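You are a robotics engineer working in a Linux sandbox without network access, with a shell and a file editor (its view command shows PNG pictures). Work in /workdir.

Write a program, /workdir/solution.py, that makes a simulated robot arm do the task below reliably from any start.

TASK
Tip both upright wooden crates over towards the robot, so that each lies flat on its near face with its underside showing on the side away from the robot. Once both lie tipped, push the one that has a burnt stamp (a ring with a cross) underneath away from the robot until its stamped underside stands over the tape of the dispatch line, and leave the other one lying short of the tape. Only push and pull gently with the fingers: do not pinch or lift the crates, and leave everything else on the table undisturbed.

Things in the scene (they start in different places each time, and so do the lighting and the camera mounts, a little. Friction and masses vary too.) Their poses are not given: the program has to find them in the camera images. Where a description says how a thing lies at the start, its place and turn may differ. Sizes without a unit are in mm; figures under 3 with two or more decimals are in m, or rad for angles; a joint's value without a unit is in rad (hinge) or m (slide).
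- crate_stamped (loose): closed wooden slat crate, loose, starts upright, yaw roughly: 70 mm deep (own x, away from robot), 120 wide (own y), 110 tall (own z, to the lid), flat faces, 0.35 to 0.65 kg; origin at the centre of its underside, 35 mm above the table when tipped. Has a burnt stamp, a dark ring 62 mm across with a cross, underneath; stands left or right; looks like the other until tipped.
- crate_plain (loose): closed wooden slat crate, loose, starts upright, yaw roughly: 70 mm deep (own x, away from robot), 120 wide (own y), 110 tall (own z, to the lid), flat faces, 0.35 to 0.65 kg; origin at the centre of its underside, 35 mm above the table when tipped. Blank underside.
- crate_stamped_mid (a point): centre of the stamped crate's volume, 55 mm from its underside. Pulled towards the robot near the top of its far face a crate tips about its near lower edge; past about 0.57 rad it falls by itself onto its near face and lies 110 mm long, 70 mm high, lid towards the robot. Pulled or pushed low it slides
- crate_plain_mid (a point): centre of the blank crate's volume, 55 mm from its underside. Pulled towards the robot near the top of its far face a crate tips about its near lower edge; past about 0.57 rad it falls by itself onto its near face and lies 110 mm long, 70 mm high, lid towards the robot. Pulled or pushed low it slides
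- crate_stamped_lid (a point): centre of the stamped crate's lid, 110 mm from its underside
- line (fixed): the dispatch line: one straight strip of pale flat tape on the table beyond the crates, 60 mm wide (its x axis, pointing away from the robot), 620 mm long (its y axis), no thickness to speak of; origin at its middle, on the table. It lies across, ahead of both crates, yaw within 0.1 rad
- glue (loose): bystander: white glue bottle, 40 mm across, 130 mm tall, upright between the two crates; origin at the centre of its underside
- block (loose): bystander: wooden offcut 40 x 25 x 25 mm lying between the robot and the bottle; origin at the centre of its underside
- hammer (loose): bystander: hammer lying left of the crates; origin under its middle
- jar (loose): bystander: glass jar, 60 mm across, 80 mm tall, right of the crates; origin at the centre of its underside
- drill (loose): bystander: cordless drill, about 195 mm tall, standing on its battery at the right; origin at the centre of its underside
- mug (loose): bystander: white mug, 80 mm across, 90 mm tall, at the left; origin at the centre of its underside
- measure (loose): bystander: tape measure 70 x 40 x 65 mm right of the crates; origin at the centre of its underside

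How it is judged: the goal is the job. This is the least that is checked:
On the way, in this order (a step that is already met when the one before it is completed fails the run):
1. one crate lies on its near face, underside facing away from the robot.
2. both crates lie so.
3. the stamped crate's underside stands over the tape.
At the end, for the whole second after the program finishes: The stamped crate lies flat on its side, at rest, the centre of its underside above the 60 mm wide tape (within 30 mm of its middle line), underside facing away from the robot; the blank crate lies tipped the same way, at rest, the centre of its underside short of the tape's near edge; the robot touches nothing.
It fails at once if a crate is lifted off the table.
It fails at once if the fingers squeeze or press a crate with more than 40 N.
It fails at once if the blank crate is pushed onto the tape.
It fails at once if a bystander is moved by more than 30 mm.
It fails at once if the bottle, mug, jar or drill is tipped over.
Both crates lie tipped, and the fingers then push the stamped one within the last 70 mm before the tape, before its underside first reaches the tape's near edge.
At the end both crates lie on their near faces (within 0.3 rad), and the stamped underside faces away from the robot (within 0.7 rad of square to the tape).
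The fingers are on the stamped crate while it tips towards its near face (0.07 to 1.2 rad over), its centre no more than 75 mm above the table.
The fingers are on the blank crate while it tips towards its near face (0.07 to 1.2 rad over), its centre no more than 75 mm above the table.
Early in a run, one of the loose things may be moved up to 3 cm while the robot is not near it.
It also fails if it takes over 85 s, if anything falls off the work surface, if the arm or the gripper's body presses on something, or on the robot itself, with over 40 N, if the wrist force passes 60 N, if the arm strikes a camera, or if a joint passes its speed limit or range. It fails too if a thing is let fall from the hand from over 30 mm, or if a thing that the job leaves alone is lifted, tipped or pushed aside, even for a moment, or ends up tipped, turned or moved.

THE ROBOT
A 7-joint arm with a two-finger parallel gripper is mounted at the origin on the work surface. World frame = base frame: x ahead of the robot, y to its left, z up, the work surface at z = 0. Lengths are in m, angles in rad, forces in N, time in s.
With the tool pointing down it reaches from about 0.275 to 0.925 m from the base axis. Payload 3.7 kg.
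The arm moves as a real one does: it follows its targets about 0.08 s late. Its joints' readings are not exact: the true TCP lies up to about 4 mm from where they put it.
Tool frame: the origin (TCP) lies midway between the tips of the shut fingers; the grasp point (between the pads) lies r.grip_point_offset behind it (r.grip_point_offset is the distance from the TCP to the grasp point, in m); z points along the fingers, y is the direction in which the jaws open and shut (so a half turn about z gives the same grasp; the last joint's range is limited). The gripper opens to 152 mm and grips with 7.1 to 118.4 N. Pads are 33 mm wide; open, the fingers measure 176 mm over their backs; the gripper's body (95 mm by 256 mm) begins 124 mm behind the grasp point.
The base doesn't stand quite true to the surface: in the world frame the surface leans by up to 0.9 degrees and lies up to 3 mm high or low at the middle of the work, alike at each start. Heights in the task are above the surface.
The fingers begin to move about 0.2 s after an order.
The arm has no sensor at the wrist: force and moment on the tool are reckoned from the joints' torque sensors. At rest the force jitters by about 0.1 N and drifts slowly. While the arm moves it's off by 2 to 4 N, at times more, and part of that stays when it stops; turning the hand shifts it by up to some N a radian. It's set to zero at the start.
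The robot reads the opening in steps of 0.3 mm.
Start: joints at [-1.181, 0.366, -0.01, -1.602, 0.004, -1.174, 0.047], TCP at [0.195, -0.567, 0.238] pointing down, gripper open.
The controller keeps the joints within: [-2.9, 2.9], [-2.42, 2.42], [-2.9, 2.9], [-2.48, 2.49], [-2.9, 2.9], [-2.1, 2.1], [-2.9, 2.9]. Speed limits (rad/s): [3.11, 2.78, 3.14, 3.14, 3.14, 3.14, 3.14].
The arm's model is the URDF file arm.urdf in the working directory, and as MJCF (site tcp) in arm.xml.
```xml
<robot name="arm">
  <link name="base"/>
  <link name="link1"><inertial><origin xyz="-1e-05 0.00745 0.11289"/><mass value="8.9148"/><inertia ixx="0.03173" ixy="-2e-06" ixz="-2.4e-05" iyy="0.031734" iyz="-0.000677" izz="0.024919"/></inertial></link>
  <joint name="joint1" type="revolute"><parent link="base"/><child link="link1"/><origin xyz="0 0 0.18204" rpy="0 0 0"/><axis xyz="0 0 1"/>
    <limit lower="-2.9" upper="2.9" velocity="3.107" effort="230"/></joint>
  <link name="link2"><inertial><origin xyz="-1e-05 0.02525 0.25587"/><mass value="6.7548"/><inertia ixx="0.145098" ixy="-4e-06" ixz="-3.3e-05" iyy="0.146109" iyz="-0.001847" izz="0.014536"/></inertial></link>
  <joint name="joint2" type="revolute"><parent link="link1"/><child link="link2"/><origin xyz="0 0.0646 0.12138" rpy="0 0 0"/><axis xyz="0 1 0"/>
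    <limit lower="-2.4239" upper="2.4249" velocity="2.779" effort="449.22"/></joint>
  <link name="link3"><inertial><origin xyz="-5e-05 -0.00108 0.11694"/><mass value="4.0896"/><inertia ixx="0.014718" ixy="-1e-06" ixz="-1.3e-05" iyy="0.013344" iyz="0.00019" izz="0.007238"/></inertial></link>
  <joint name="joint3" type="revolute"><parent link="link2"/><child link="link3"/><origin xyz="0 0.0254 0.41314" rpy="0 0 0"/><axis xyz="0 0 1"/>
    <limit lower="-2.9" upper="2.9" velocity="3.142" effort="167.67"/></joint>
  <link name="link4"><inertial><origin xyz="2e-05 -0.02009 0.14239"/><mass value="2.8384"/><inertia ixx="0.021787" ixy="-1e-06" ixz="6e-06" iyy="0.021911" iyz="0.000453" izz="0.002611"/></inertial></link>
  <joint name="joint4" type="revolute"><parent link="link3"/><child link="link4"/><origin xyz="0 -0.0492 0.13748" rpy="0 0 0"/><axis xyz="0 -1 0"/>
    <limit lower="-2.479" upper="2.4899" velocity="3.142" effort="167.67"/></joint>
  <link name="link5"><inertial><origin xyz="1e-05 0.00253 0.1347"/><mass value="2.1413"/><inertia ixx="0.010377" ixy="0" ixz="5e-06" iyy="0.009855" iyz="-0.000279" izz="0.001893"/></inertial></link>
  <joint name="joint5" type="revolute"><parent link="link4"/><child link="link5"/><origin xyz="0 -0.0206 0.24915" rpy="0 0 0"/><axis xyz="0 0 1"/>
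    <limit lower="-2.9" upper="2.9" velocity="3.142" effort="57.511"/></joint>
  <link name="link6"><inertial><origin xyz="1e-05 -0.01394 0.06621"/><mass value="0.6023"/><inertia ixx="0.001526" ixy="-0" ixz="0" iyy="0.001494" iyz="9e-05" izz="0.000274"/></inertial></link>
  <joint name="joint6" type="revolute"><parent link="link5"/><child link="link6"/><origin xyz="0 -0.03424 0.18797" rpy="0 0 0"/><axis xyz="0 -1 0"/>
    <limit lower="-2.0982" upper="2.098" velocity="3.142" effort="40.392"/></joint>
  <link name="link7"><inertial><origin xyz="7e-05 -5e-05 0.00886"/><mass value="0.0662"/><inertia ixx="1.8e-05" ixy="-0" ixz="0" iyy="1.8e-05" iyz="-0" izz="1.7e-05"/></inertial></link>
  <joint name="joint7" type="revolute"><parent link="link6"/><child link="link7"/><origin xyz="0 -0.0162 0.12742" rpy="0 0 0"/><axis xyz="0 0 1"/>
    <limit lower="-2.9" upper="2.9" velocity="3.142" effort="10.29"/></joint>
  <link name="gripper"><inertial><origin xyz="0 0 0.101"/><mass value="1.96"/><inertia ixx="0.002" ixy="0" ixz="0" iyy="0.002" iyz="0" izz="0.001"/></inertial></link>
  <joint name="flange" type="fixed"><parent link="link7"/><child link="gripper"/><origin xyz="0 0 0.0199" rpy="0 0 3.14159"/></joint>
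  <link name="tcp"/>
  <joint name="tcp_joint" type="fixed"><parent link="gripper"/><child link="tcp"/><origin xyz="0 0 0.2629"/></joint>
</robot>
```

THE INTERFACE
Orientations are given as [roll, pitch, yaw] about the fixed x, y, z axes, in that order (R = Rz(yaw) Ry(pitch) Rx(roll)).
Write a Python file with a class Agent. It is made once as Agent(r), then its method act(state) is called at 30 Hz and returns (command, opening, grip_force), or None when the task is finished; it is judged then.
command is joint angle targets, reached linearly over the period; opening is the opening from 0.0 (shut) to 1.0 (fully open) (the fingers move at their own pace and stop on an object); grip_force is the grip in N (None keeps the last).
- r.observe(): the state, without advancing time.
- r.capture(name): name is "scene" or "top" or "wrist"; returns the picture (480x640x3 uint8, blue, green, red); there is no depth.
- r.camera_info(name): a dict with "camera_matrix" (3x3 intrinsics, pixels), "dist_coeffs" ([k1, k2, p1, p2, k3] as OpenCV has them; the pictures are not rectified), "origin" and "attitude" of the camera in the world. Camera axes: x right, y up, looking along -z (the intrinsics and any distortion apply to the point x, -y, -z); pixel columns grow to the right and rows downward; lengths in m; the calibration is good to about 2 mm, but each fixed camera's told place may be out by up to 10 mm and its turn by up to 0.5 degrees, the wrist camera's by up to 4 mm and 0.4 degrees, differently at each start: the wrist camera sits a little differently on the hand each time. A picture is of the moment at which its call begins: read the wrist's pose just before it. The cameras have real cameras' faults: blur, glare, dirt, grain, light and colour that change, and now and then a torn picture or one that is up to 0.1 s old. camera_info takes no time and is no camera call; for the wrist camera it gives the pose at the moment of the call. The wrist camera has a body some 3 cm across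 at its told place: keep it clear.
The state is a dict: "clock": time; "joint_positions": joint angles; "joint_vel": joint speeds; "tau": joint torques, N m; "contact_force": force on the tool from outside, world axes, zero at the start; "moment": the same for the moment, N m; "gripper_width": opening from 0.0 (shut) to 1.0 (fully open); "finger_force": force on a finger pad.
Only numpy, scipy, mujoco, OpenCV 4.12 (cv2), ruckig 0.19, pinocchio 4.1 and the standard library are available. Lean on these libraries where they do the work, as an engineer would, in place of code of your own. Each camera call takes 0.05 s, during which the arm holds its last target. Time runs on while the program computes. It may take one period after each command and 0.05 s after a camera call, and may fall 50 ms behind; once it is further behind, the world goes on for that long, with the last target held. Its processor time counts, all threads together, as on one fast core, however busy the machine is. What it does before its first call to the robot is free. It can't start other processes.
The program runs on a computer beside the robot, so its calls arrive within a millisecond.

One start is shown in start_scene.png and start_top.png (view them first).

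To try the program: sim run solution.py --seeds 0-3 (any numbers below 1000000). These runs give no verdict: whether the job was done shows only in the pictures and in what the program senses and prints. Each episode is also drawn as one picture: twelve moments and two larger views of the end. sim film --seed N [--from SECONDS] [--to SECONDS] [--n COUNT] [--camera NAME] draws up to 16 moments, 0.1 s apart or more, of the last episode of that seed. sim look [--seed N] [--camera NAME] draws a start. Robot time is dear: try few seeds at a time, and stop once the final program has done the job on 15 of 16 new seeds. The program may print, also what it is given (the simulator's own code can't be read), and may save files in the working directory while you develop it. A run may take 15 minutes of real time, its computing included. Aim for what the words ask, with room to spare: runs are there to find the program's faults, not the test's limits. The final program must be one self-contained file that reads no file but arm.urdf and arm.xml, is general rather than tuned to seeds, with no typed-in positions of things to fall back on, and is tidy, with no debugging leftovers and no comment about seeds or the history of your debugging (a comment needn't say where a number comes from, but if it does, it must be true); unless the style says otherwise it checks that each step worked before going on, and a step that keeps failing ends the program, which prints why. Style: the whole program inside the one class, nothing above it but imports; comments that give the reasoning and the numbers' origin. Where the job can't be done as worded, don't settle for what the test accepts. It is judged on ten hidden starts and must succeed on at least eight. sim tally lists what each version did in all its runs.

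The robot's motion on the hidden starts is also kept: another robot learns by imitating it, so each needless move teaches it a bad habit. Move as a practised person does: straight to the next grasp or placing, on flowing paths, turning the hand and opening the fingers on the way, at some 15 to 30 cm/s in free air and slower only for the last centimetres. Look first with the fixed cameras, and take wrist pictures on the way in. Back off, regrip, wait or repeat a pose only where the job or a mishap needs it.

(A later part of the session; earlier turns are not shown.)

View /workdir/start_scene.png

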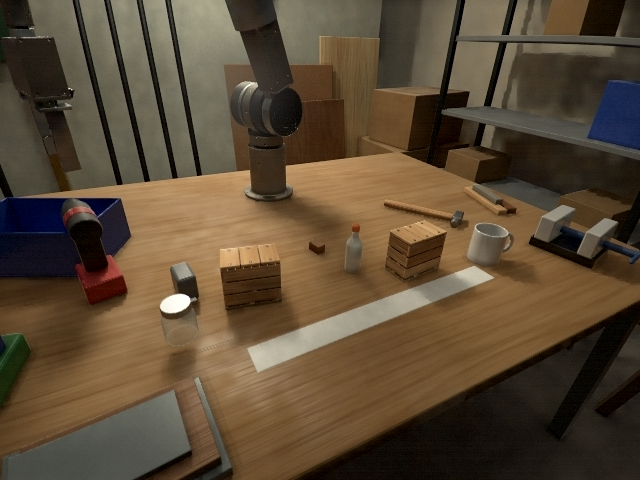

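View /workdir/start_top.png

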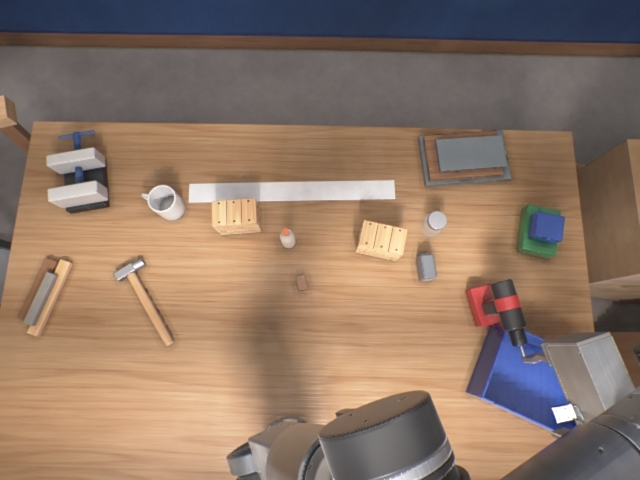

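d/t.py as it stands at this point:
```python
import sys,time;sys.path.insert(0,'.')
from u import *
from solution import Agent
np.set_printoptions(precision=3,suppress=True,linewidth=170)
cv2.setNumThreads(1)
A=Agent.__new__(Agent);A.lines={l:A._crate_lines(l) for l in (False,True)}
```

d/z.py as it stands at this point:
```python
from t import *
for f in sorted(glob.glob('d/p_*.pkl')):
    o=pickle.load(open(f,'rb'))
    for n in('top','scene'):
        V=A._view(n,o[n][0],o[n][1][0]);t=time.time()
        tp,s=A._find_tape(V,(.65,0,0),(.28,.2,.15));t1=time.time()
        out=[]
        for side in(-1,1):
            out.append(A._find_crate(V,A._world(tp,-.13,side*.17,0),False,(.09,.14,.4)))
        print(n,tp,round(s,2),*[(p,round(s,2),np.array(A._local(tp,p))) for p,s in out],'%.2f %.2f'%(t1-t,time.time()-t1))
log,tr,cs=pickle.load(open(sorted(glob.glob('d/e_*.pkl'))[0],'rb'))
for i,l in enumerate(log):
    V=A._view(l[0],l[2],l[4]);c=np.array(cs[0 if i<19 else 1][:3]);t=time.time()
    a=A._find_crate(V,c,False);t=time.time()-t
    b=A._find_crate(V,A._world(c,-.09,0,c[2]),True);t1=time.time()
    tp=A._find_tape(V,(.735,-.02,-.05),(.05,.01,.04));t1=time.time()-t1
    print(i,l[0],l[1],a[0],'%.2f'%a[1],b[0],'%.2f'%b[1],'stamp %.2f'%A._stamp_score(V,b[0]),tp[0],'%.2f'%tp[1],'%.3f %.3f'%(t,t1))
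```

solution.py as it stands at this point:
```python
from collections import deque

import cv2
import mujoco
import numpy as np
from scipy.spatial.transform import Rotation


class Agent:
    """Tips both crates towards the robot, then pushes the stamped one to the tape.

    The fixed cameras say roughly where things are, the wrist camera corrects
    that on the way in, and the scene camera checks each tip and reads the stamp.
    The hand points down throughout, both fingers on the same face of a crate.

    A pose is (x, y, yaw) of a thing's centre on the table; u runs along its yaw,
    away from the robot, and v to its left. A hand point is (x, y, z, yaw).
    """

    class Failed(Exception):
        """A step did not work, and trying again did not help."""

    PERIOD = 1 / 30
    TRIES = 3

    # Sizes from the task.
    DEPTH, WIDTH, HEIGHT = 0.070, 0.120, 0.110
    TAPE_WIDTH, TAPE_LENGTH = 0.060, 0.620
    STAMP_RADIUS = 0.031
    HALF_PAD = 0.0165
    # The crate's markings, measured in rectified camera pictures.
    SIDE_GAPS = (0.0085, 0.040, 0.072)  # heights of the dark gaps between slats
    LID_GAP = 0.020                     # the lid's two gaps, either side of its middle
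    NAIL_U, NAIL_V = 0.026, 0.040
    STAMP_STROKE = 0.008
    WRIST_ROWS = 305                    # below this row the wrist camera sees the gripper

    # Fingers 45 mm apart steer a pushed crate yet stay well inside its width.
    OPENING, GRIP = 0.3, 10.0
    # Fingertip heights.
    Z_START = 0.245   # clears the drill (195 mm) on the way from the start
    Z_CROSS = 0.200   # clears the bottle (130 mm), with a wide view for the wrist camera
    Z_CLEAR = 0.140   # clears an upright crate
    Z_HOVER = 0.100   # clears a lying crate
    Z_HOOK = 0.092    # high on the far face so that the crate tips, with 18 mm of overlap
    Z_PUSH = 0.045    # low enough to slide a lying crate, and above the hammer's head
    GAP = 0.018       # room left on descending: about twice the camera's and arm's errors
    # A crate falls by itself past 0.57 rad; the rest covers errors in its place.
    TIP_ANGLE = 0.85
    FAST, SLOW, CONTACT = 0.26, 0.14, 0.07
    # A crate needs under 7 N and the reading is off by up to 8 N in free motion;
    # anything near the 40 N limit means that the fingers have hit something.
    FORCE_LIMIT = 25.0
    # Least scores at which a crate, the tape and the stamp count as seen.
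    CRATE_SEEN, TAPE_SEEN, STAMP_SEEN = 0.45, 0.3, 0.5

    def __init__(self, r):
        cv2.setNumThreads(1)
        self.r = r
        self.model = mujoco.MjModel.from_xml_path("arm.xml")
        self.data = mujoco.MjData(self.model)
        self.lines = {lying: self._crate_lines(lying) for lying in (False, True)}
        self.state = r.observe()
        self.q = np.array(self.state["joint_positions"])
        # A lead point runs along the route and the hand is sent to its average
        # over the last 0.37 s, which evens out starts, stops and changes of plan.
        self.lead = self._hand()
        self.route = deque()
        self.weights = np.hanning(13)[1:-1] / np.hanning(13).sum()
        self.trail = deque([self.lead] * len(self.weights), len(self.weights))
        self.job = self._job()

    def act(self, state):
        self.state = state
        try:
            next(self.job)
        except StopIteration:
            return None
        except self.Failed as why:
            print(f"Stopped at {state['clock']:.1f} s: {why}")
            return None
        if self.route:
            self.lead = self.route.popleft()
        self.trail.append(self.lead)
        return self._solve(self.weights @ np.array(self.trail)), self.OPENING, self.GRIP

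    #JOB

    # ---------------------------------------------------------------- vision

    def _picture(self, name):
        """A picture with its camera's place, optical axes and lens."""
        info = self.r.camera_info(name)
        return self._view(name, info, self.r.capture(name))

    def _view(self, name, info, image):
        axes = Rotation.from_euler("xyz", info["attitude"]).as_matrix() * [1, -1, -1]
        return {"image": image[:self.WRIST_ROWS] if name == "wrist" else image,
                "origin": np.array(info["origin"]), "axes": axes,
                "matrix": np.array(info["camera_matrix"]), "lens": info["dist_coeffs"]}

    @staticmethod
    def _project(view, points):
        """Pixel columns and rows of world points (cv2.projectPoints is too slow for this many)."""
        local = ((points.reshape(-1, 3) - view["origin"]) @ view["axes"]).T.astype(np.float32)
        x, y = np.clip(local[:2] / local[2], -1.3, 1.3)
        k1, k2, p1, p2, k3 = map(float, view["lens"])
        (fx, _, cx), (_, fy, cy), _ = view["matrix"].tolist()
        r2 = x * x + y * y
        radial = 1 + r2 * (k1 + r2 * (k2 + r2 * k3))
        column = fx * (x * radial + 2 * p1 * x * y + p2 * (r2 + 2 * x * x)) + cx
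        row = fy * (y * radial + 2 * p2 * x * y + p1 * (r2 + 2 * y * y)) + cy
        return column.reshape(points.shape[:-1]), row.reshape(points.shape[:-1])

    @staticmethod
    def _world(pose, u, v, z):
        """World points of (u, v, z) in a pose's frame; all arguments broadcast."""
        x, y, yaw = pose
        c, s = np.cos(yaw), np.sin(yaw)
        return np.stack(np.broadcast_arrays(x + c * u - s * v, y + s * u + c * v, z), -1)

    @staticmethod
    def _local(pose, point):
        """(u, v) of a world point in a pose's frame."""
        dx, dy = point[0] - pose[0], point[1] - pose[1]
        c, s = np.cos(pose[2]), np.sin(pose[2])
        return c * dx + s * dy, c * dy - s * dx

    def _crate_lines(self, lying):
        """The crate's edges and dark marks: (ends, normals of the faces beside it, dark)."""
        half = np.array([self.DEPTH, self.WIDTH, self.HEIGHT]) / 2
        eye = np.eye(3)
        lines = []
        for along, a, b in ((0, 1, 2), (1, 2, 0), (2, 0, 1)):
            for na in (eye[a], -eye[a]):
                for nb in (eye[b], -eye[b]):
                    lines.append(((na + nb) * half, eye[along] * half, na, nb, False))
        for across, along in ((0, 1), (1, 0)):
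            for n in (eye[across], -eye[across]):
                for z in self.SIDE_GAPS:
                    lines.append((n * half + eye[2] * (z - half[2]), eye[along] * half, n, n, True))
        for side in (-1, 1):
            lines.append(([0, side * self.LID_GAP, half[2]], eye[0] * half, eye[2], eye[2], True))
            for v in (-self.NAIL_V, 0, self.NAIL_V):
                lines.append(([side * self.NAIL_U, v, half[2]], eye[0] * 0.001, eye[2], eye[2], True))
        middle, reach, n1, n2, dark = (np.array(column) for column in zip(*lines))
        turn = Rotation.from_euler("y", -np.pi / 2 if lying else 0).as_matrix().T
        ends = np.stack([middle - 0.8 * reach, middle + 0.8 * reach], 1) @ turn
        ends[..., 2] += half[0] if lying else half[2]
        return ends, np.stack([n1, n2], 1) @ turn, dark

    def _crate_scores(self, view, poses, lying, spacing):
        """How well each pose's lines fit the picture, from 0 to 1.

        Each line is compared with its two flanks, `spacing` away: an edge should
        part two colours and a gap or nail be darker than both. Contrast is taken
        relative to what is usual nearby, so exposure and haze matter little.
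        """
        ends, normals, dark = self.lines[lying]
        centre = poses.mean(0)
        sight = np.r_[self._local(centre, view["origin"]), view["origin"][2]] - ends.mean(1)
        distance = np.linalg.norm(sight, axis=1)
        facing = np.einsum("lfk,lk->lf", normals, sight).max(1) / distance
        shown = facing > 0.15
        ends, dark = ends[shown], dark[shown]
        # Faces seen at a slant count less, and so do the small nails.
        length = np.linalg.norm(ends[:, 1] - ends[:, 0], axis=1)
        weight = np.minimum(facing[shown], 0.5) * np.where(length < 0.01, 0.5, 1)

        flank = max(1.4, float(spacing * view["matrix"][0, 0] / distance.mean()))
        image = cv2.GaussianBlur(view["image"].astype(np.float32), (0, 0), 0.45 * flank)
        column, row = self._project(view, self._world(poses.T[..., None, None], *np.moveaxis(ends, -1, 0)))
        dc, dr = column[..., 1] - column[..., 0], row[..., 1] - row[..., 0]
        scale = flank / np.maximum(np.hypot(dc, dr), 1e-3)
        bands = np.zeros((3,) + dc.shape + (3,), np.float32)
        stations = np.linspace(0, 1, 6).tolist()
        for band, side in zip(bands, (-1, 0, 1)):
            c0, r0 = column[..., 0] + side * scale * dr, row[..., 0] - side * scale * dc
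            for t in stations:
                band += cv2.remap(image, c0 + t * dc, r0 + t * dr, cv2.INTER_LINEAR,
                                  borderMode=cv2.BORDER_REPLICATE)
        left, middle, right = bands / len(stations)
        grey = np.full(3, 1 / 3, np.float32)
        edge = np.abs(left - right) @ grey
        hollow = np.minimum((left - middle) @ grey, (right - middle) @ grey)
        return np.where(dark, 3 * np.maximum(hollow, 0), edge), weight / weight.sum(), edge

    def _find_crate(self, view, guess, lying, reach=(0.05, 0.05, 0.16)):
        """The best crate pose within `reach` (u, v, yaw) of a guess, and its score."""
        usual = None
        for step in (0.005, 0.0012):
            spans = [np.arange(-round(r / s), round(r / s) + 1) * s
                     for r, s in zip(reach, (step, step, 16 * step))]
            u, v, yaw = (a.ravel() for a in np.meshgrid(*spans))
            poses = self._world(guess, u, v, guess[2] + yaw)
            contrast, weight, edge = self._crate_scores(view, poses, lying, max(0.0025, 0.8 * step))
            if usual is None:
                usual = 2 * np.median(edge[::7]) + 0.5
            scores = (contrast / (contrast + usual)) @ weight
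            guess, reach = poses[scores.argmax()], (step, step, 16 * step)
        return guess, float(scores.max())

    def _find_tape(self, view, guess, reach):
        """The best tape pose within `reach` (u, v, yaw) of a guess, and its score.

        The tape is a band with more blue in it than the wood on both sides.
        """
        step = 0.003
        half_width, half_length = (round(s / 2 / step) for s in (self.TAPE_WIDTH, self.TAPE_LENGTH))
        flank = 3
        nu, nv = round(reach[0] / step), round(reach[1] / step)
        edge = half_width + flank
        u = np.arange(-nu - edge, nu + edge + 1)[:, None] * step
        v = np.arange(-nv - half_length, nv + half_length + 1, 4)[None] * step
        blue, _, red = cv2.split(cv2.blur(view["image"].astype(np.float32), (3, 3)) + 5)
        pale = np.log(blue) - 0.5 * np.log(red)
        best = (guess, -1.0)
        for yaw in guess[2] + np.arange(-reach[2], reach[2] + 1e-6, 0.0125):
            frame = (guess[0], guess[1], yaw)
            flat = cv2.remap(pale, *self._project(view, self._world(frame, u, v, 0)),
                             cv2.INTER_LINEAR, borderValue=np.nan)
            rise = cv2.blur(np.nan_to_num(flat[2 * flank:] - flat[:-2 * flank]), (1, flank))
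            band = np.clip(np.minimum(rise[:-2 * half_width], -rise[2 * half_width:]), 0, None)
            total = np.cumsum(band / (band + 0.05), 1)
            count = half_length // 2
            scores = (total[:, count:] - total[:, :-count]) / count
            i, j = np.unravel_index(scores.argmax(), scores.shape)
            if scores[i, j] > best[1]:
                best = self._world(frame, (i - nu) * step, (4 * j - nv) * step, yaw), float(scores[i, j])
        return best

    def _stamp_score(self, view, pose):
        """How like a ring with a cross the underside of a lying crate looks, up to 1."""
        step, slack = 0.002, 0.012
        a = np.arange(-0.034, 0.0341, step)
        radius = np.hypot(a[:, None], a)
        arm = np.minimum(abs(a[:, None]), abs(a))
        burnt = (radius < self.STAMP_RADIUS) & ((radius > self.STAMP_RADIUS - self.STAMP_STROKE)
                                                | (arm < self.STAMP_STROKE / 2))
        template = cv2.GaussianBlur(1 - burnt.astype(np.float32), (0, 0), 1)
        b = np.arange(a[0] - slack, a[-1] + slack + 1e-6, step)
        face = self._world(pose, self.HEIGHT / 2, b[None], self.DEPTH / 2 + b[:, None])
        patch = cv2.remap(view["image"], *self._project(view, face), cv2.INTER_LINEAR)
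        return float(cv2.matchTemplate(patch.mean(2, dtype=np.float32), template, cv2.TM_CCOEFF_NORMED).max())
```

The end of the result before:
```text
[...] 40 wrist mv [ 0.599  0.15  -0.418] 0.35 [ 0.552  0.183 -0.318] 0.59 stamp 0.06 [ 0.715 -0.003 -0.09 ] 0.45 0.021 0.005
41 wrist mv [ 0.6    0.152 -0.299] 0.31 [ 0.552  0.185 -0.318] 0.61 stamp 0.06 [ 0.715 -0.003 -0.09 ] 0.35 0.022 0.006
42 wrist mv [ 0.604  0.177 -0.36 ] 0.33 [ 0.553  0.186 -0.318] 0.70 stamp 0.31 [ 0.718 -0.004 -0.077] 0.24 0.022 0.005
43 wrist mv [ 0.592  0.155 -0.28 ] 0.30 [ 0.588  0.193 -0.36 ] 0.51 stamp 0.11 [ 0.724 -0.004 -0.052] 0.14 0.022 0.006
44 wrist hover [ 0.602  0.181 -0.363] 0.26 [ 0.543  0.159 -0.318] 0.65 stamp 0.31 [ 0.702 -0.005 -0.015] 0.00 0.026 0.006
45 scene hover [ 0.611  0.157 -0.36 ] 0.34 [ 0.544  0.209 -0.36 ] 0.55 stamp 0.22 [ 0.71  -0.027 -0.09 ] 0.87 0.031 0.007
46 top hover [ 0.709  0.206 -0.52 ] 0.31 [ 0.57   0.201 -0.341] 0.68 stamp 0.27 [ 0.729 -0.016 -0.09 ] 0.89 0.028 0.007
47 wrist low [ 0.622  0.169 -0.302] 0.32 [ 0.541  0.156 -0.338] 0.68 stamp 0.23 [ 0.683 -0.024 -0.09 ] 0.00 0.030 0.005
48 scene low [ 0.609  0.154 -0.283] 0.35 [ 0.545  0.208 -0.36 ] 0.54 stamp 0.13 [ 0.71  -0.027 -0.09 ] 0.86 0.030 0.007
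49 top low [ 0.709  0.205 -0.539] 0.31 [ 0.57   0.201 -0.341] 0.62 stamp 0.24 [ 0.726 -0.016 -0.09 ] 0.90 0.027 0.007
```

```bash
cd /workdir; cat >> d/t.py <<'E'
def draw(V,p,lying,size=200,zoom=2):
    ends,nr,dark=A.lines[lying][:3]
    c,r=A._project(V,A._world(p,*np.moveaxis(ends,-1,0)))
    sight=np.r_[A._local(p,V['origin']),V['origin'][2]]-ends.mean(1)
    ok=np.einsum('lfk,lk->lf',nr,sight).max(1)>0
    span=max(np.ptp(c),np.ptp(r))*1.7; k=size*zoom/span; c0,r0=c.mean()-span/2,r.mean()-span/2
    im=cv2.warpAffine(V['image'],np.float32([[k,0,-k*c0],[0,k,-k*r0]]),(size*zoom,)*2,flags=cv2.INTER_CUBIC)
    for i in np.where(ok)[0]:
        for j in(0,1): cv2.circle(im,(int((c[i,j]-c0)*k),int((r[i,j]-r0)*k)),2,(255,0,0) if dark[i] else (0,160,0),-1)
    return im
def sheet(L,n=5,f='d/m.png'):
    L=L+[L[0]*0]*(-len(L)%n);cv2.imwrite(f,np.vstack([np.hstack(L[k:k+n]) for k in range(0,len(L),n)]))
E
cat > d/z.py <<'E'
from t import *
log,tr,cs=pickle.load(open(sorted(glob.glob('d/e_*.pkl'))[0],'rb'))
L=[]
for i in (3,8,11,12,13,15,21,23,25,17,35,34,42,44,47):
    l=log[i];V=A._view(l[0],l[2],l[4]);c=np.array(cs[0 if i<19 or i==35 else 1][:3]);ly=i>30 or i==17
    a=A._find_crate(V,A._world(c,-.09*ly,0,c[2]),ly);L.append(draw(V,a[0],ly));print(i,l[3]['clock'],l[2]['origin'],a)
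sheet(L)
E
python3 d/z.py
```

View /workdir/d/m.png

```text
3 1.7667 [ 0.455 -0.435  0.485] (array([ 0.575, -0.18 ,  0.019]), 0.3947786772613142)
8 2.5167 [ 0.55  -0.355  0.483] (array([ 0.577, -0.181,  0.019]), 0.5773017340763575)
11 2.9667 [ 0.604 -0.305  0.483] (array([ 0.577, -0.182,  0.019]), 0.6102703413762336)
12 3.1167 [ 0.622 -0.288  0.483] (array([ 0.577, -0.182,  0.019]), 0.5944314731491936)
13 3.2667 [ 0.639 -0.272  0.483] (array([ 0.588, -0.169,  0.019]), 0.5582366469833586)
15 3.5667 [ 0.674 -0.238  0.483] (array([ 0.586, -0.17 ,  0.019]), 0.525176574786504)
21 8.7333 [ 0.643 -0.137  0.437] (array([ 0.639,  0.17 , -0.322]), 0.3896980162371276)
23 9.0333 [ 0.665 -0.1    0.436] (array([ 0.645,  0.176, -0.341]), 0.4470367436288904)
25 9.3333 [ 0.685 -0.064  0.435] (array([ 0.641,  0.172, -0.341]), 0.39195582643375376)
17 7.6333 [ 1.18  -0.402  0.5  ] (array([ 0.479, -0.172, -0.019]), 0.5463878519155293)
35 14.0667 [ 0.33 -0.06  1.21] (array([ 0.5  , -0.214, -0.003]), 0.7037936470338276)
34 14.0167 [ 1.18  -0.402  0.5  ] (array([ 0.545,  0.212, -0.402]), 0.5331740946512519)
42 15.2167 [0.606 0.184 0.365] (array([ 0.553,  0.186, -0.318]), 0.6995892780167716)
44 15.9833 [0.537 0.21  0.374] (array([ 0.543,  0.159, -0.318]), 0.6499754403318677)
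47 17.5 [0.538 0.21  0.277] (array([ 0.541,  0.156, -0.338]), 0.6842653448028224)
```

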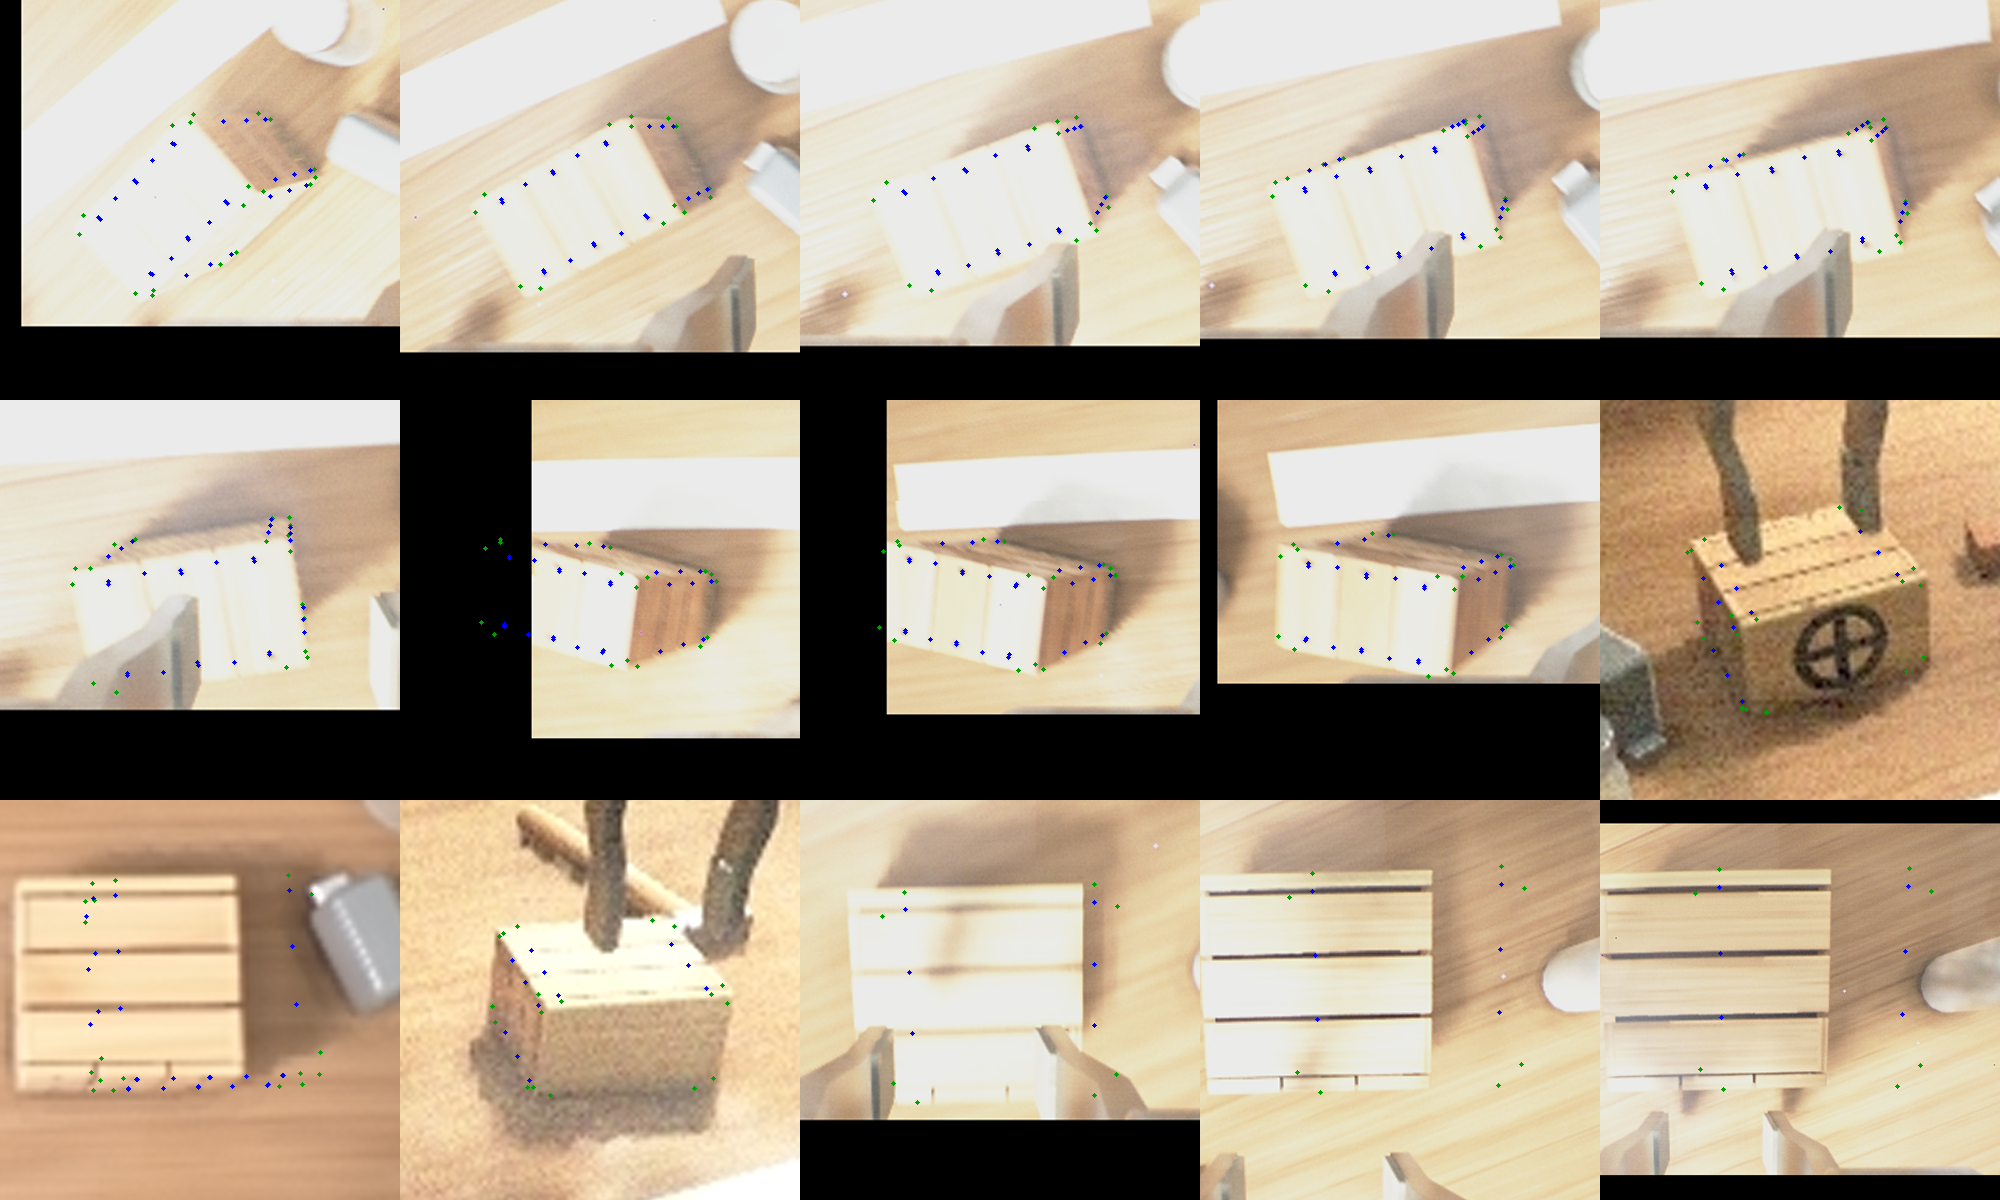

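```bash
cd /workdir; cat > d/z.py <<'E'
from t import *
log,tr,cs=pickle.load(open(sorted(glob.glob('d/e_*.pkl'))[0],'rb'))
l=log[47];V=A._view(l[0],l[2],l[4])
for sp in(.004,.0025):
  c,w,e=A._crate_scores(V,np.array([[.557,.202,-.338],[0.541,  0.156, -0.338]]),True,sp);print(c,w)
print(A.lines[True][0].mean(1))
E
python3 d/z.py
```

```text
[[ 11.472  46.71    3.15   23.096 182.666 150.437  86.188]
 [ 10.675  28.222   0.885  12.697  96.179  92.191  48.18 ]] [0.143 0.143 0.143 0.143 0.143 0.143 0.143]
[[ 12.237  46.482   1.553   7.694 162.608  95.241   0.   ]
 [ 12.81   27.468   0.343  11.033  81.389  65.038   0.   ]] [0.143 0.143 0.143 0.143 0.143 0.143 0.143]
[[-0.055  0.06   0.035]
 [ 0.055  0.06   0.035]
 [-0.055 -0.06   0.035]
 [ 0.055 -0.06   0.035]
 [-0.055  0.     0.07 ]
 [-0.055  0.     0.   ]
 [ 0.055  0.     0.07 ]
 [ 0.055  0.    -0.   ]
 [ 0.     0.06   0.07 ]
 [ 0.    -0.06   0.07 ]
 [-0.     0.06   0.   ]
 [-0.    -0.06   0.   ]
 [ 0.047  0.     0.07 ]
 [ 0.015  0.     0.07 ]
 [-0.017  0.     0.07 ]
 [ 0.046  0.    -0.   ]
 [ 0.015  0.     0.   ]
 [-0.017  0.     0.   ]
 [ 0.046  0.06   0.035]
 [ 0.015  0.06   0.035]
 [-0.017  0.06   0.035]
 [ 0.046 -0.06   0.035]
 [ 0.015 -0.06   0.035]
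 [-0.017 -0.06   0.035]
 [-0.055 -0.02   0.035]
 [-0.055 -0.04   0.009]
 [-0.055  0.     0.009]
 [-0.055  0.04   0.009]
 [-0.055  0.02   0.035]
 [-0.055 -0.04   0.061]
 [-0.055  0.     0.061]
 [-0.055  0.04   0.061]]
```

```bash
cd /workdir; python3 - <<'E'
s=open('solution.py').read()
a=s.index('    def _crate_lines');b=s.index('    def _find_tape')
s=s[:a]+'''    def _crate_lines(self, lying):
        """The crate's edges and dark marks as short strokes.

        Returns each stroke's ends, the normals of the faces beside it and whether
        it is dark. Long lines are cut up so that a fit can't slide along them.
        """
        half = np.array([self.DEPTH, self.WIDTH, self.HEIGHT]) / 2
        eye = np.eye(3)
        strokes = []

        def line(middle, axis, normals, dark):
            pieces = round(2 * half[axis] / 0.04)
            step = eye[axis] * 1.9 * half[axis] / pieces
            for k in np.arange(pieces) - (pieces - 1) / 2:
                strokes.append(([middle + (k - 0.3) * step, middle + (k + 0.3) * step], normals, dark))

        for axis, a, b in ((0, 1, 2), (1, 2, 0), (2, 0, 1)):
            for na in (eye[a], -eye[a]):
                for nb in (eye[b], -eye[b]):
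                    line((na + nb) * half, axis, [na, nb], False)
        for side in (-1, 1):
            for axis in (0, 1):
                normal = side * eye[1 - axis]
                for z in self.SIDE_GAPS:
                    line(normal * half + eye[2] * (z - half[2]), axis, [normal] * 2, True)
            line(np.array([0, side * self.LID_GAP, half[2]]), 0, [eye[2]] * 2, True)
            for v in (-self.NAIL_V, 0, self.NAIL_V):
                nail = [[side * self.NAIL_U + du, v, half[2]] for du in (-0.0005, 0.0005)]
                strokes.append((nail, [eye[2]] * 2, True))
        ends, normals, dark = (np.array(column) for column in zip(*strokes))
        turn = Rotation.from_euler("y", -np.pi / 2 if lying else 0).as_matrix().T
        return ends @ turn + [0, 0, half[0] if lying else half[2]], normals @ turn, dark

    def _crate_contrast(self, view, poses, lying, spacing):
        """Contrast of every visible stroke for every pose, and the strokes' weights.

        A stroke is compared with its two flanks, `spacing` away: an edge should
        part two colours, and a gap or nail be darker than both.
        """
        ends, normals, dark = self.lines[lying]
        sight = np.r_[self._local(poses.mean(0), view["origin"]), view["origin"][2]] - ends.mean(1)
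        distance = np.linalg.norm(sight, axis=1)
        facing = np.einsum("lfk,lk->lf", normals, sight).max(1) / distance
        shown = facing > 0.2
        weight = np.minimum(facing[shown], 0.6)  # faces seen at a slant count less

        flank = max(1.3, float(spacing * view["matrix"][0, 0] / distance.mean()))
        image = cv2.GaussianBlur(view["image"].astype(np.float32), (0, 0), 0.4 * flank)
        points = self._world(poses.T[..., None, None], *np.moveaxis(ends[shown], -1, 0))
        column, row = self._project(view, points)
        dc, dr = column[..., 1] - column[..., 0], row[..., 1] - row[..., 0]
        scale = flank / np.maximum(np.hypot(dc, dr), 1e-3)
        left, middle, right = (
            sum(cv2.remap(image, column[..., 0] + side * scale * dr + t * dc,
                          row[..., 0] - side * scale * dc + t * dr,
                          cv2.INTER_LINEAR, borderMode=cv2.BORDER_REPLICATE) for t in (0, 0.5, 1))
            for side in (-1, 0, 1))
        grey = np.full(3, 1 / 9, np.float32)
        edge = np.abs(left - right) @ grey
        hollow = np.minimum((left - middle) @ grey, (right - middle) @ grey)
        # Gaps are thinner than the blur, which leaves them a part of their contrast.
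        return np.where(dark[shown], 3 * np.maximum(hollow, 0), edge), weight / weight.sum()

    def _find_crate(self, view, guess, lying, reach=(0.05, 0.05, 0.16)):
        """The best crate pose within `reach` (u, v, yaw) of a guess, and its score, 0 to 1.

        A coarse grid is searched, then a fine one about its best few poses.
        Contrast is rated against what is usual nearby, so exposure and haze
        matter little.
        """
        def grid(centre, span, step):
            axes = [np.arange(-round(r / s), round(r / s) + 1) * s for r, s in zip(span, step)]
            u, v, yaw = (a.ravel() for a in np.meshgrid(*axes))
            return self._world(centre, u, v, centre[2] + yaw)

        def rate(poses, spacing):
            contrast, weight = self._crate_contrast(view, poses, lying, spacing)
            return (contrast / (contrast + usual)) @ weight

        step = np.array([0.005, 0.005, 0.08])
        poses = grid(guess, reach, step)
        usual = np.percentile(self._crate_contrast(view, poses[::11], lying, 0.003)[0], 70) + 0.5
        best = poses[np.argsort(-rate(poses, 0.0055))[:5]]
        poses = np.vstack([grid(pose, 0.6 * step, 0.3 * step) for pose in best])
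        scores = rate(poses, 0.003)
        return poses[scores.argmax()], float(scores.max())

'''+s[b:]
open('solution.py','w').write(s)
E
cat > d/z.py <<'E'
from t import *
for f in sorted(glob.glob('d/p_*.pkl')):
    o=pickle.load(open(f,'rb'))
    for n in('top','scene'):
        V=A._view(n,o[n][0],o[n][1][0]);t=time.time()
        tp,s=A._find_tape(V,(.65,0,0),(.28,.2,.15));t1=time.time()
        out=[]
        for side in(-1,1):
            out.append(A._find_crate(V,A._world(tp,-.13,side*.17,0),False,(.09,.14,.4)))
        t2=time.time()
        print(n,tp,round(s,2),*[(p,round(s,2),np.array(A._local(tp,p))) for p,s in out],'%.2f %.2f'%(t1-t,t2-t1), 'false',[round(A._find_crate(V,A._world(p,-.09,0,p[2]),True)[1],2) for p,s in out], round(A._find_crate(V,A._world(tp,-.35,.1,0),False,(.09,.14,.4))[1],2))
log,tr,cs=pickle.load(open(sorted(glob.glob('d/e_*.pkl'))[0],'rb'))
for i,l in enumerate(log):
    V=A._view(l[0],l[2],l[4]);c=np.array(cs[0 if i<19 else 1][:3]);t=time.time()
    a=A._find_crate(V,c,False);t=time.time()-t
    b=A._find_crate(V,A._world(c,-.09,0,c[2]),True);t1=time.time()
    print(i,l[0],l[1],a[0],'%.2f'%a[1],b[0],'%.2f'%b[1],'stamp %.2f'%A._stamp_score(V,b[0]),'%.3f'%(t))
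E
python3 d/z.py | sed 's/array//g'
```

```text
top [0.706 0.044 0.088] 0.69 (([ 0.628, -0.225, -0.128]), 0.8, ([-0.101, -0.261])) (([0.62 , 0.223, 0.136]), 0.77, ([-0.07 ,  0.186])) 0.04 1.16 false [0.49, 0.49] 0.48
scene [0.723 0.022 0.1  ] 0.87 (([ 0.647, -0.246, -0.16 ]), 0.84, ([-0.103, -0.26 ])) (([0.639, 0.2  , 0.128]), 0.74, ([-0.066,  0.185])) 0.04 1.26 false [0.54, 0.42] 0.41
top [ 0.729 -0.019 -0.125] 0.87 (([ 0.584, -0.185,  0.   ]), 0.92, ([-0.123, -0.183])) (([ 0.653,  0.167, -0.368]), 0.82, ([-0.098,  0.175])) 0.04 0.50 false [0.48, 0.48] 0.49
scene [ 0.711 -0.027 -0.1  ] 0.88 (([ 0.564, -0.183,  0.   ]), 0.78, ([-0.13, -0.17])) (([ 0.635,  0.177, -0.352]), 0.72, ([-0.095,  0.196])) 0.04 0.92 false [0.5, 0.56] 0.46
top [ 0.731 -0.004 -0.087] 0.79 (([ 0.579, -0.23 , -0.184]), 0.79, ([-0.132, -0.238])) (([ 0.651,  0.189, -0.208]), 0.86, ([-0.097,  0.185])) 0.04 0.51 false [0.52, 0.47] 0.52
scene [ 0.713 -0.001 -0.062] 0.9 (([ 0.566, -0.233, -0.184]), 0.92, ([-0.133, -0.241])) (([ 0.634,  0.188, -0.24 ]), 0.79, ([-0.09 ,  0.184])) 0.04 0.88 false [0.54, 0.58] 0.45
top [ 0.736 -0.015 -0.075] 0.8 (([ 0.648, -0.107,  0.288]), 0.84, ([-0.081, -0.098])) (([ 0.631,  0.142, -0.056]), 0.91, ([-0.117,  0.149])) 0.04 0.37 false [0.49, 0.55] 0.47
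scene [ 0.742 -0.016 -0.075] 0.88 (([ 0.653, -0.101,  0.264]), 0.83, ([-0.082, -0.092])) (([ 0.635,  0.15 , -0.056]), 0.8, ([-0.119,  0.158])) 0.04 0.90 false [0.49, 0.53] 0.46
top [ 0.703  0.036 -0.062] 0.91 (([ 0.581, -0.091,  0.   ]), 0.94, ([-0.114, -0.134])) (([0.587, 0.195, 0.112]), 0.79, ([-0.126,  0.151])) 0.04 0.35 false [0.56, 0.5] 0.46
scene [ 0.715  0.023 -0.062] 0.9 (([ 0.597, -0.104,  0.024]), 0.78, ([-0.109, -0.134])) (([0.601, 0.179, 0.112]), 0.6, ([-0.123,  0.149])) 0.04 0.86 false [0.54, 0.5] 0.45
top [ 0.683  0.    -0.087] 0.27 (([ 0.586, -0.186, -0.104]), 0.51, ([-0.081, -0.194])) (([ 0.51 ,  0.241, -0.032]), 0.9, ([-0.193,  0.225])) 0.07 0.87 false [0.22, 0.39] 0.46
scene [ 0.694 -0.013 -0.087] 0.93 (([ 0.593, -0.194, -0.128]), 0.91, ([-0.084, -0.189])) (([ 0.519,  0.231, -0.024]), 0.76, ([-0.195,  0.228])) 0.04 3.99 false [0.53, 0.47] 0.42
top [0.727 0.021 0.075] 0.9 (([ 0.548, -0.128, -0.184]), 0.95, ([-0.189, -0.135])) (([0.583, 0.194, 0.104]), 0.93, ([-0.13 ,  0.183])) 0.04 0.68 false [0.48, 0.47] 0.47
scene [0.718 0.02  0.075] 0.91 (([ 0.541, -0.134, -0.192]), 0.87, ([-0.188, -0.141])) (([0.576, 0.183, 0.112]), 0.77, ([-0.129,  0.173])) 0.04 6.28 false [0.53, 0.5] 0.45
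top [ 0.708  0.01  -0.087] 0.73 (([ 0.648, -0.14 ,  0.288]), 0.87, ([-0.047, -0.155])) (([ 0.605,  0.161, -0.032]), 0.87, ([-0.116,  0.141])) 0.05 0.79 false [0.51, 0.49] 0.5
scene [ 0.726  0.01  -0.062] 0.83 (([ 0.663, -0.149,  0.272]), 0.74, ([-0.053, -0.163])) (([ 0.617,  0.152, -0.032]), 0.69, ([-0.118,  0.134])) 0.06 3.24 false [0.5, 0.5] 0.49
0 top start [ 0.584 -0.186 -0.   ] 0.88 [ 0.513 -0.201  0.184] 0.47 stamp 0.14 0.051
1 scene start [ 0.564 -0.183 -0.   ] 0.76 [ 0.504 -0.164  0.048] 0.51 stamp 0.18 0.087
2 wrist mv [ 0.574 -0.181  0.024] 0.49 [ 0.478 -0.228  0.032] 0.48 stamp 0.24 0.091
3 wrist mv [ 0.576 -0.18   0.032] 0.60 [ 0.479 -0.207  0.032] 0.46 stamp 0.21 0.075
4 wrist mv [ 0.576 -0.18   0.032] 0.66 [ 0.482 -0.225  0.08 ] 0.44 stamp 0.14 0.074
5 wrist mv [ 0.576 -0.181 -0.   ] 0.64 [ 0.486 -0.227  0.056] 0.43 stamp -0.02 0.077
6 wrist mv [ 0.576 -0.181  0.024] 0.64 [ 0.487 -0.214  0.048] 0.45 stamp -0.06 0.076
7 wrist mv [ 0.576 -0.181  0.024] 0.57 [ 0.473 -0.183  0.024] 0.43 stamp 0.22 0.071
8 wrist mv [ 0.576 -0.181  0.024] 0.73 [ 0.484 -0.171 -0.136] 0.42 stamp 0.14 0.071
9 wrist mv [ 0.577 -0.181  0.024] 0.77 [ 0.478 -0.152 -0.   ] 0.42 stamp 0.32 0.053
10 wrist mv [ 0.578 -0.181  0.032] 0.83 [ 0.479 -0.137  0.032] 0.46 stamp 0.01 0.043
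11 wrist mv [ 0.576 -0.182  0.024] 0.77 [ 0.479 -0.15   0.104] 0.41 stamp 0.13 0.040
12 wrist mv [ 0.577 -0.182  0.032] 0.80 [ 0.475 -0.236  0.056] 0.47 stamp 0.06 0.041
13 wrist mv [ 0.585 -0.169  0.032] 0.77 [ 0.546 -0.233 -0.136] 0.51 stamp 0.30 0.040
14 wrist mv [ 0.586 -0.17   0.032] 0.69 [ 0.521 -0.218 -0.024] 0.44 stamp 0.25 0.026
15 wrist mv [ 0.587 -0.169  0.024] 0.70 [ 0.537 -0.211  0.112] 0.41 stamp -0.13 0.025
16 wrist tipped [ 0.559 -0.212  0.024] 0.52 [ 0.496 -0.194 -0.   ] 0.61 stamp 0.28 0.027
17 scene tipped [ 0.554 -0.194  0.128] 0.47 [ 0.479 -0.168 -0.   ] 0.65 stamp 0.82 0.042
18 top tipped [ 0.563 -0.223  0.16 ] 0.42 [ 0.5   -0.226 -0.16 ] 0.49 stamp 0.14 0.023
19 wrist mv [ 0.632  0.174 -0.176] 0.46 [ 0.626  0.213 -0.312] 0.42 stamp 0.04 0.039
20 wrist mv [ 0.643  0.174 -0.336] 0.50 [ 0.622  0.207 -0.256] 0.44 stamp -0.00 0.039
21 wrist mv [ 0.643  0.172 -0.36 ] 0.52 [ 0.624  0.207 -0.36 ] 0.41 stamp 0.25 0.038
22 wrist mv [ 0.643  0.172 -0.336] 0.57 [ 0.622  0.196 -0.28 ] 0.44 stamp 0.31 0.041
23 wrist mv [ 0.646  0.176 -0.36 ] 0.63 [ 0.626  0.207 -0.36 ] 0.51 stamp 0.33 0.047
24 wrist mv [ 0.643  0.172 -0.336] 0.60 [ 0.626  0.198 -0.232] 0.45 stamp 0.19 0.044
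25 wrist mv [ 0.645  0.172 -0.336] 0.61 [ 0.619  0.198 -0.328] 0.46 stamp 0.37 0.049
26 wrist mv [ 0.645  0.172 -0.336] 0.59 [ 0.619  0.197 -0.336] 0.46 stamp 0.40 0.047
27 wrist mv [ 0.657  0.165 -0.176] 0.51 [ 0.607  0.161 -0.312] 0.39 stamp 0.15 0.050
28 wrist mv [ 0.662  0.166 -0.36 ] 0.53 [ 0.621  0.205 -0.312] 0.40 stamp 0.36 0.045
29 wrist mv [ 0.659  0.125 -0.336] 0.53 [ 0.62   0.202 -0.336] 0.45 stamp 0.39 0.040
30 wrist mv [ 0.637  0.155 -0.488] 0.43 [ 0.613  0.171 -0.416] 0.45 stamp 0.15 0.050
31 wrist mv [ 0.643  0.172 -0.336] 0.46 [ 0.61   0.173 -0.496] 0.46 stamp 0.20 0.055
32 wrist mv [ 0.652  0.154 -0.44 ] 0.44 [ 0.605  0.176 -0.2  ] 0.51 stamp 0.34 0.056
33 wrist tipped [ 0.651  0.171 -0.384] 0.47 [ 0.556  0.196 -0.328] 0.50 stamp 0.21 0.036
34 scene tipped [ 0.612  0.157 -0.44 ] 0.48 [ 0.545  0.212 -0.384] 0.65 stamp 0.17 0.062
35 top tipped [ 0.621  0.202 -0.36 ] 0.44 [ 0.569  0.198 -0.36 ] 0.85 stamp 0.17 0.045
36 wrist mv [ 0.651  0.168 -0.464] 0.45 [ 0.556  0.196 -0.336] 0.50 stamp 0.16 0.035
37 wrist mv [ 0.651  0.166 -0.384] 0.46 [ 0.556  0.196 -0.336] 0.50 stamp 0.13 0.037
38 wrist mv [ 0.624  0.18  -0.328] 0.47 [ 0.552  0.181 -0.304] 0.57 stamp 0.01 0.036
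39 wrist mv [ 0.622  0.183 -0.256] 0.47 [ 0.556  0.196 -0.328] 0.59 stamp 0.05 0.038
40 wrist mv [ 0.615  0.169 -0.28 ] 0.49 [ 0.553  0.188 -0.328] 0.70 stamp 0.06 0.039
41 wrist mv [ 0.604  0.178 -0.232] 0.47 [ 0.588  0.191 -0.336] 0.68 stamp 0.14 0.037
42 wrist mv [ 0.602  0.172 -0.36 ] 0.46 [ 0.558  0.202 -0.328] 0.83 stamp 0.32 0.039
43 wrist mv [ 0.597  0.153 -0.224] 0.49 [ 0.558  0.202 -0.328] 0.88 stamp 0.09 0.038
44 wrist hover [ 0.61   0.188 -0.52 ] 0.42 [ 0.558  0.206 -0.336] 0.92 stamp 0.36 0.055
45 scene hover [ 0.608  0.152 -0.384] 0.47 [ 0.545  0.209 -0.36 ] 0.66 stamp 0.22 0.066
46 top hover [ 0.6    0.176 -0.28 ] 0.46 [ 0.57  0.2  -0.36] 0.80 stamp 0.30 0.047
47 wrist low [ 0.621  0.17  -0.304] 0.43 [ 0.549  0.177 -0.328] 0.76 stamp 0.26 0.060
48 scene low [ 0.611  0.154 -0.304] 0.46 [ 0.544  0.211 -0.36 ] 0.66 stamp 0.18 0.064
49 top low [ 0.608  0.164 -0.28 ] 0.40 [ 0.57  0.2  -0.36] 0.76 stamp 0.27 0.046
```

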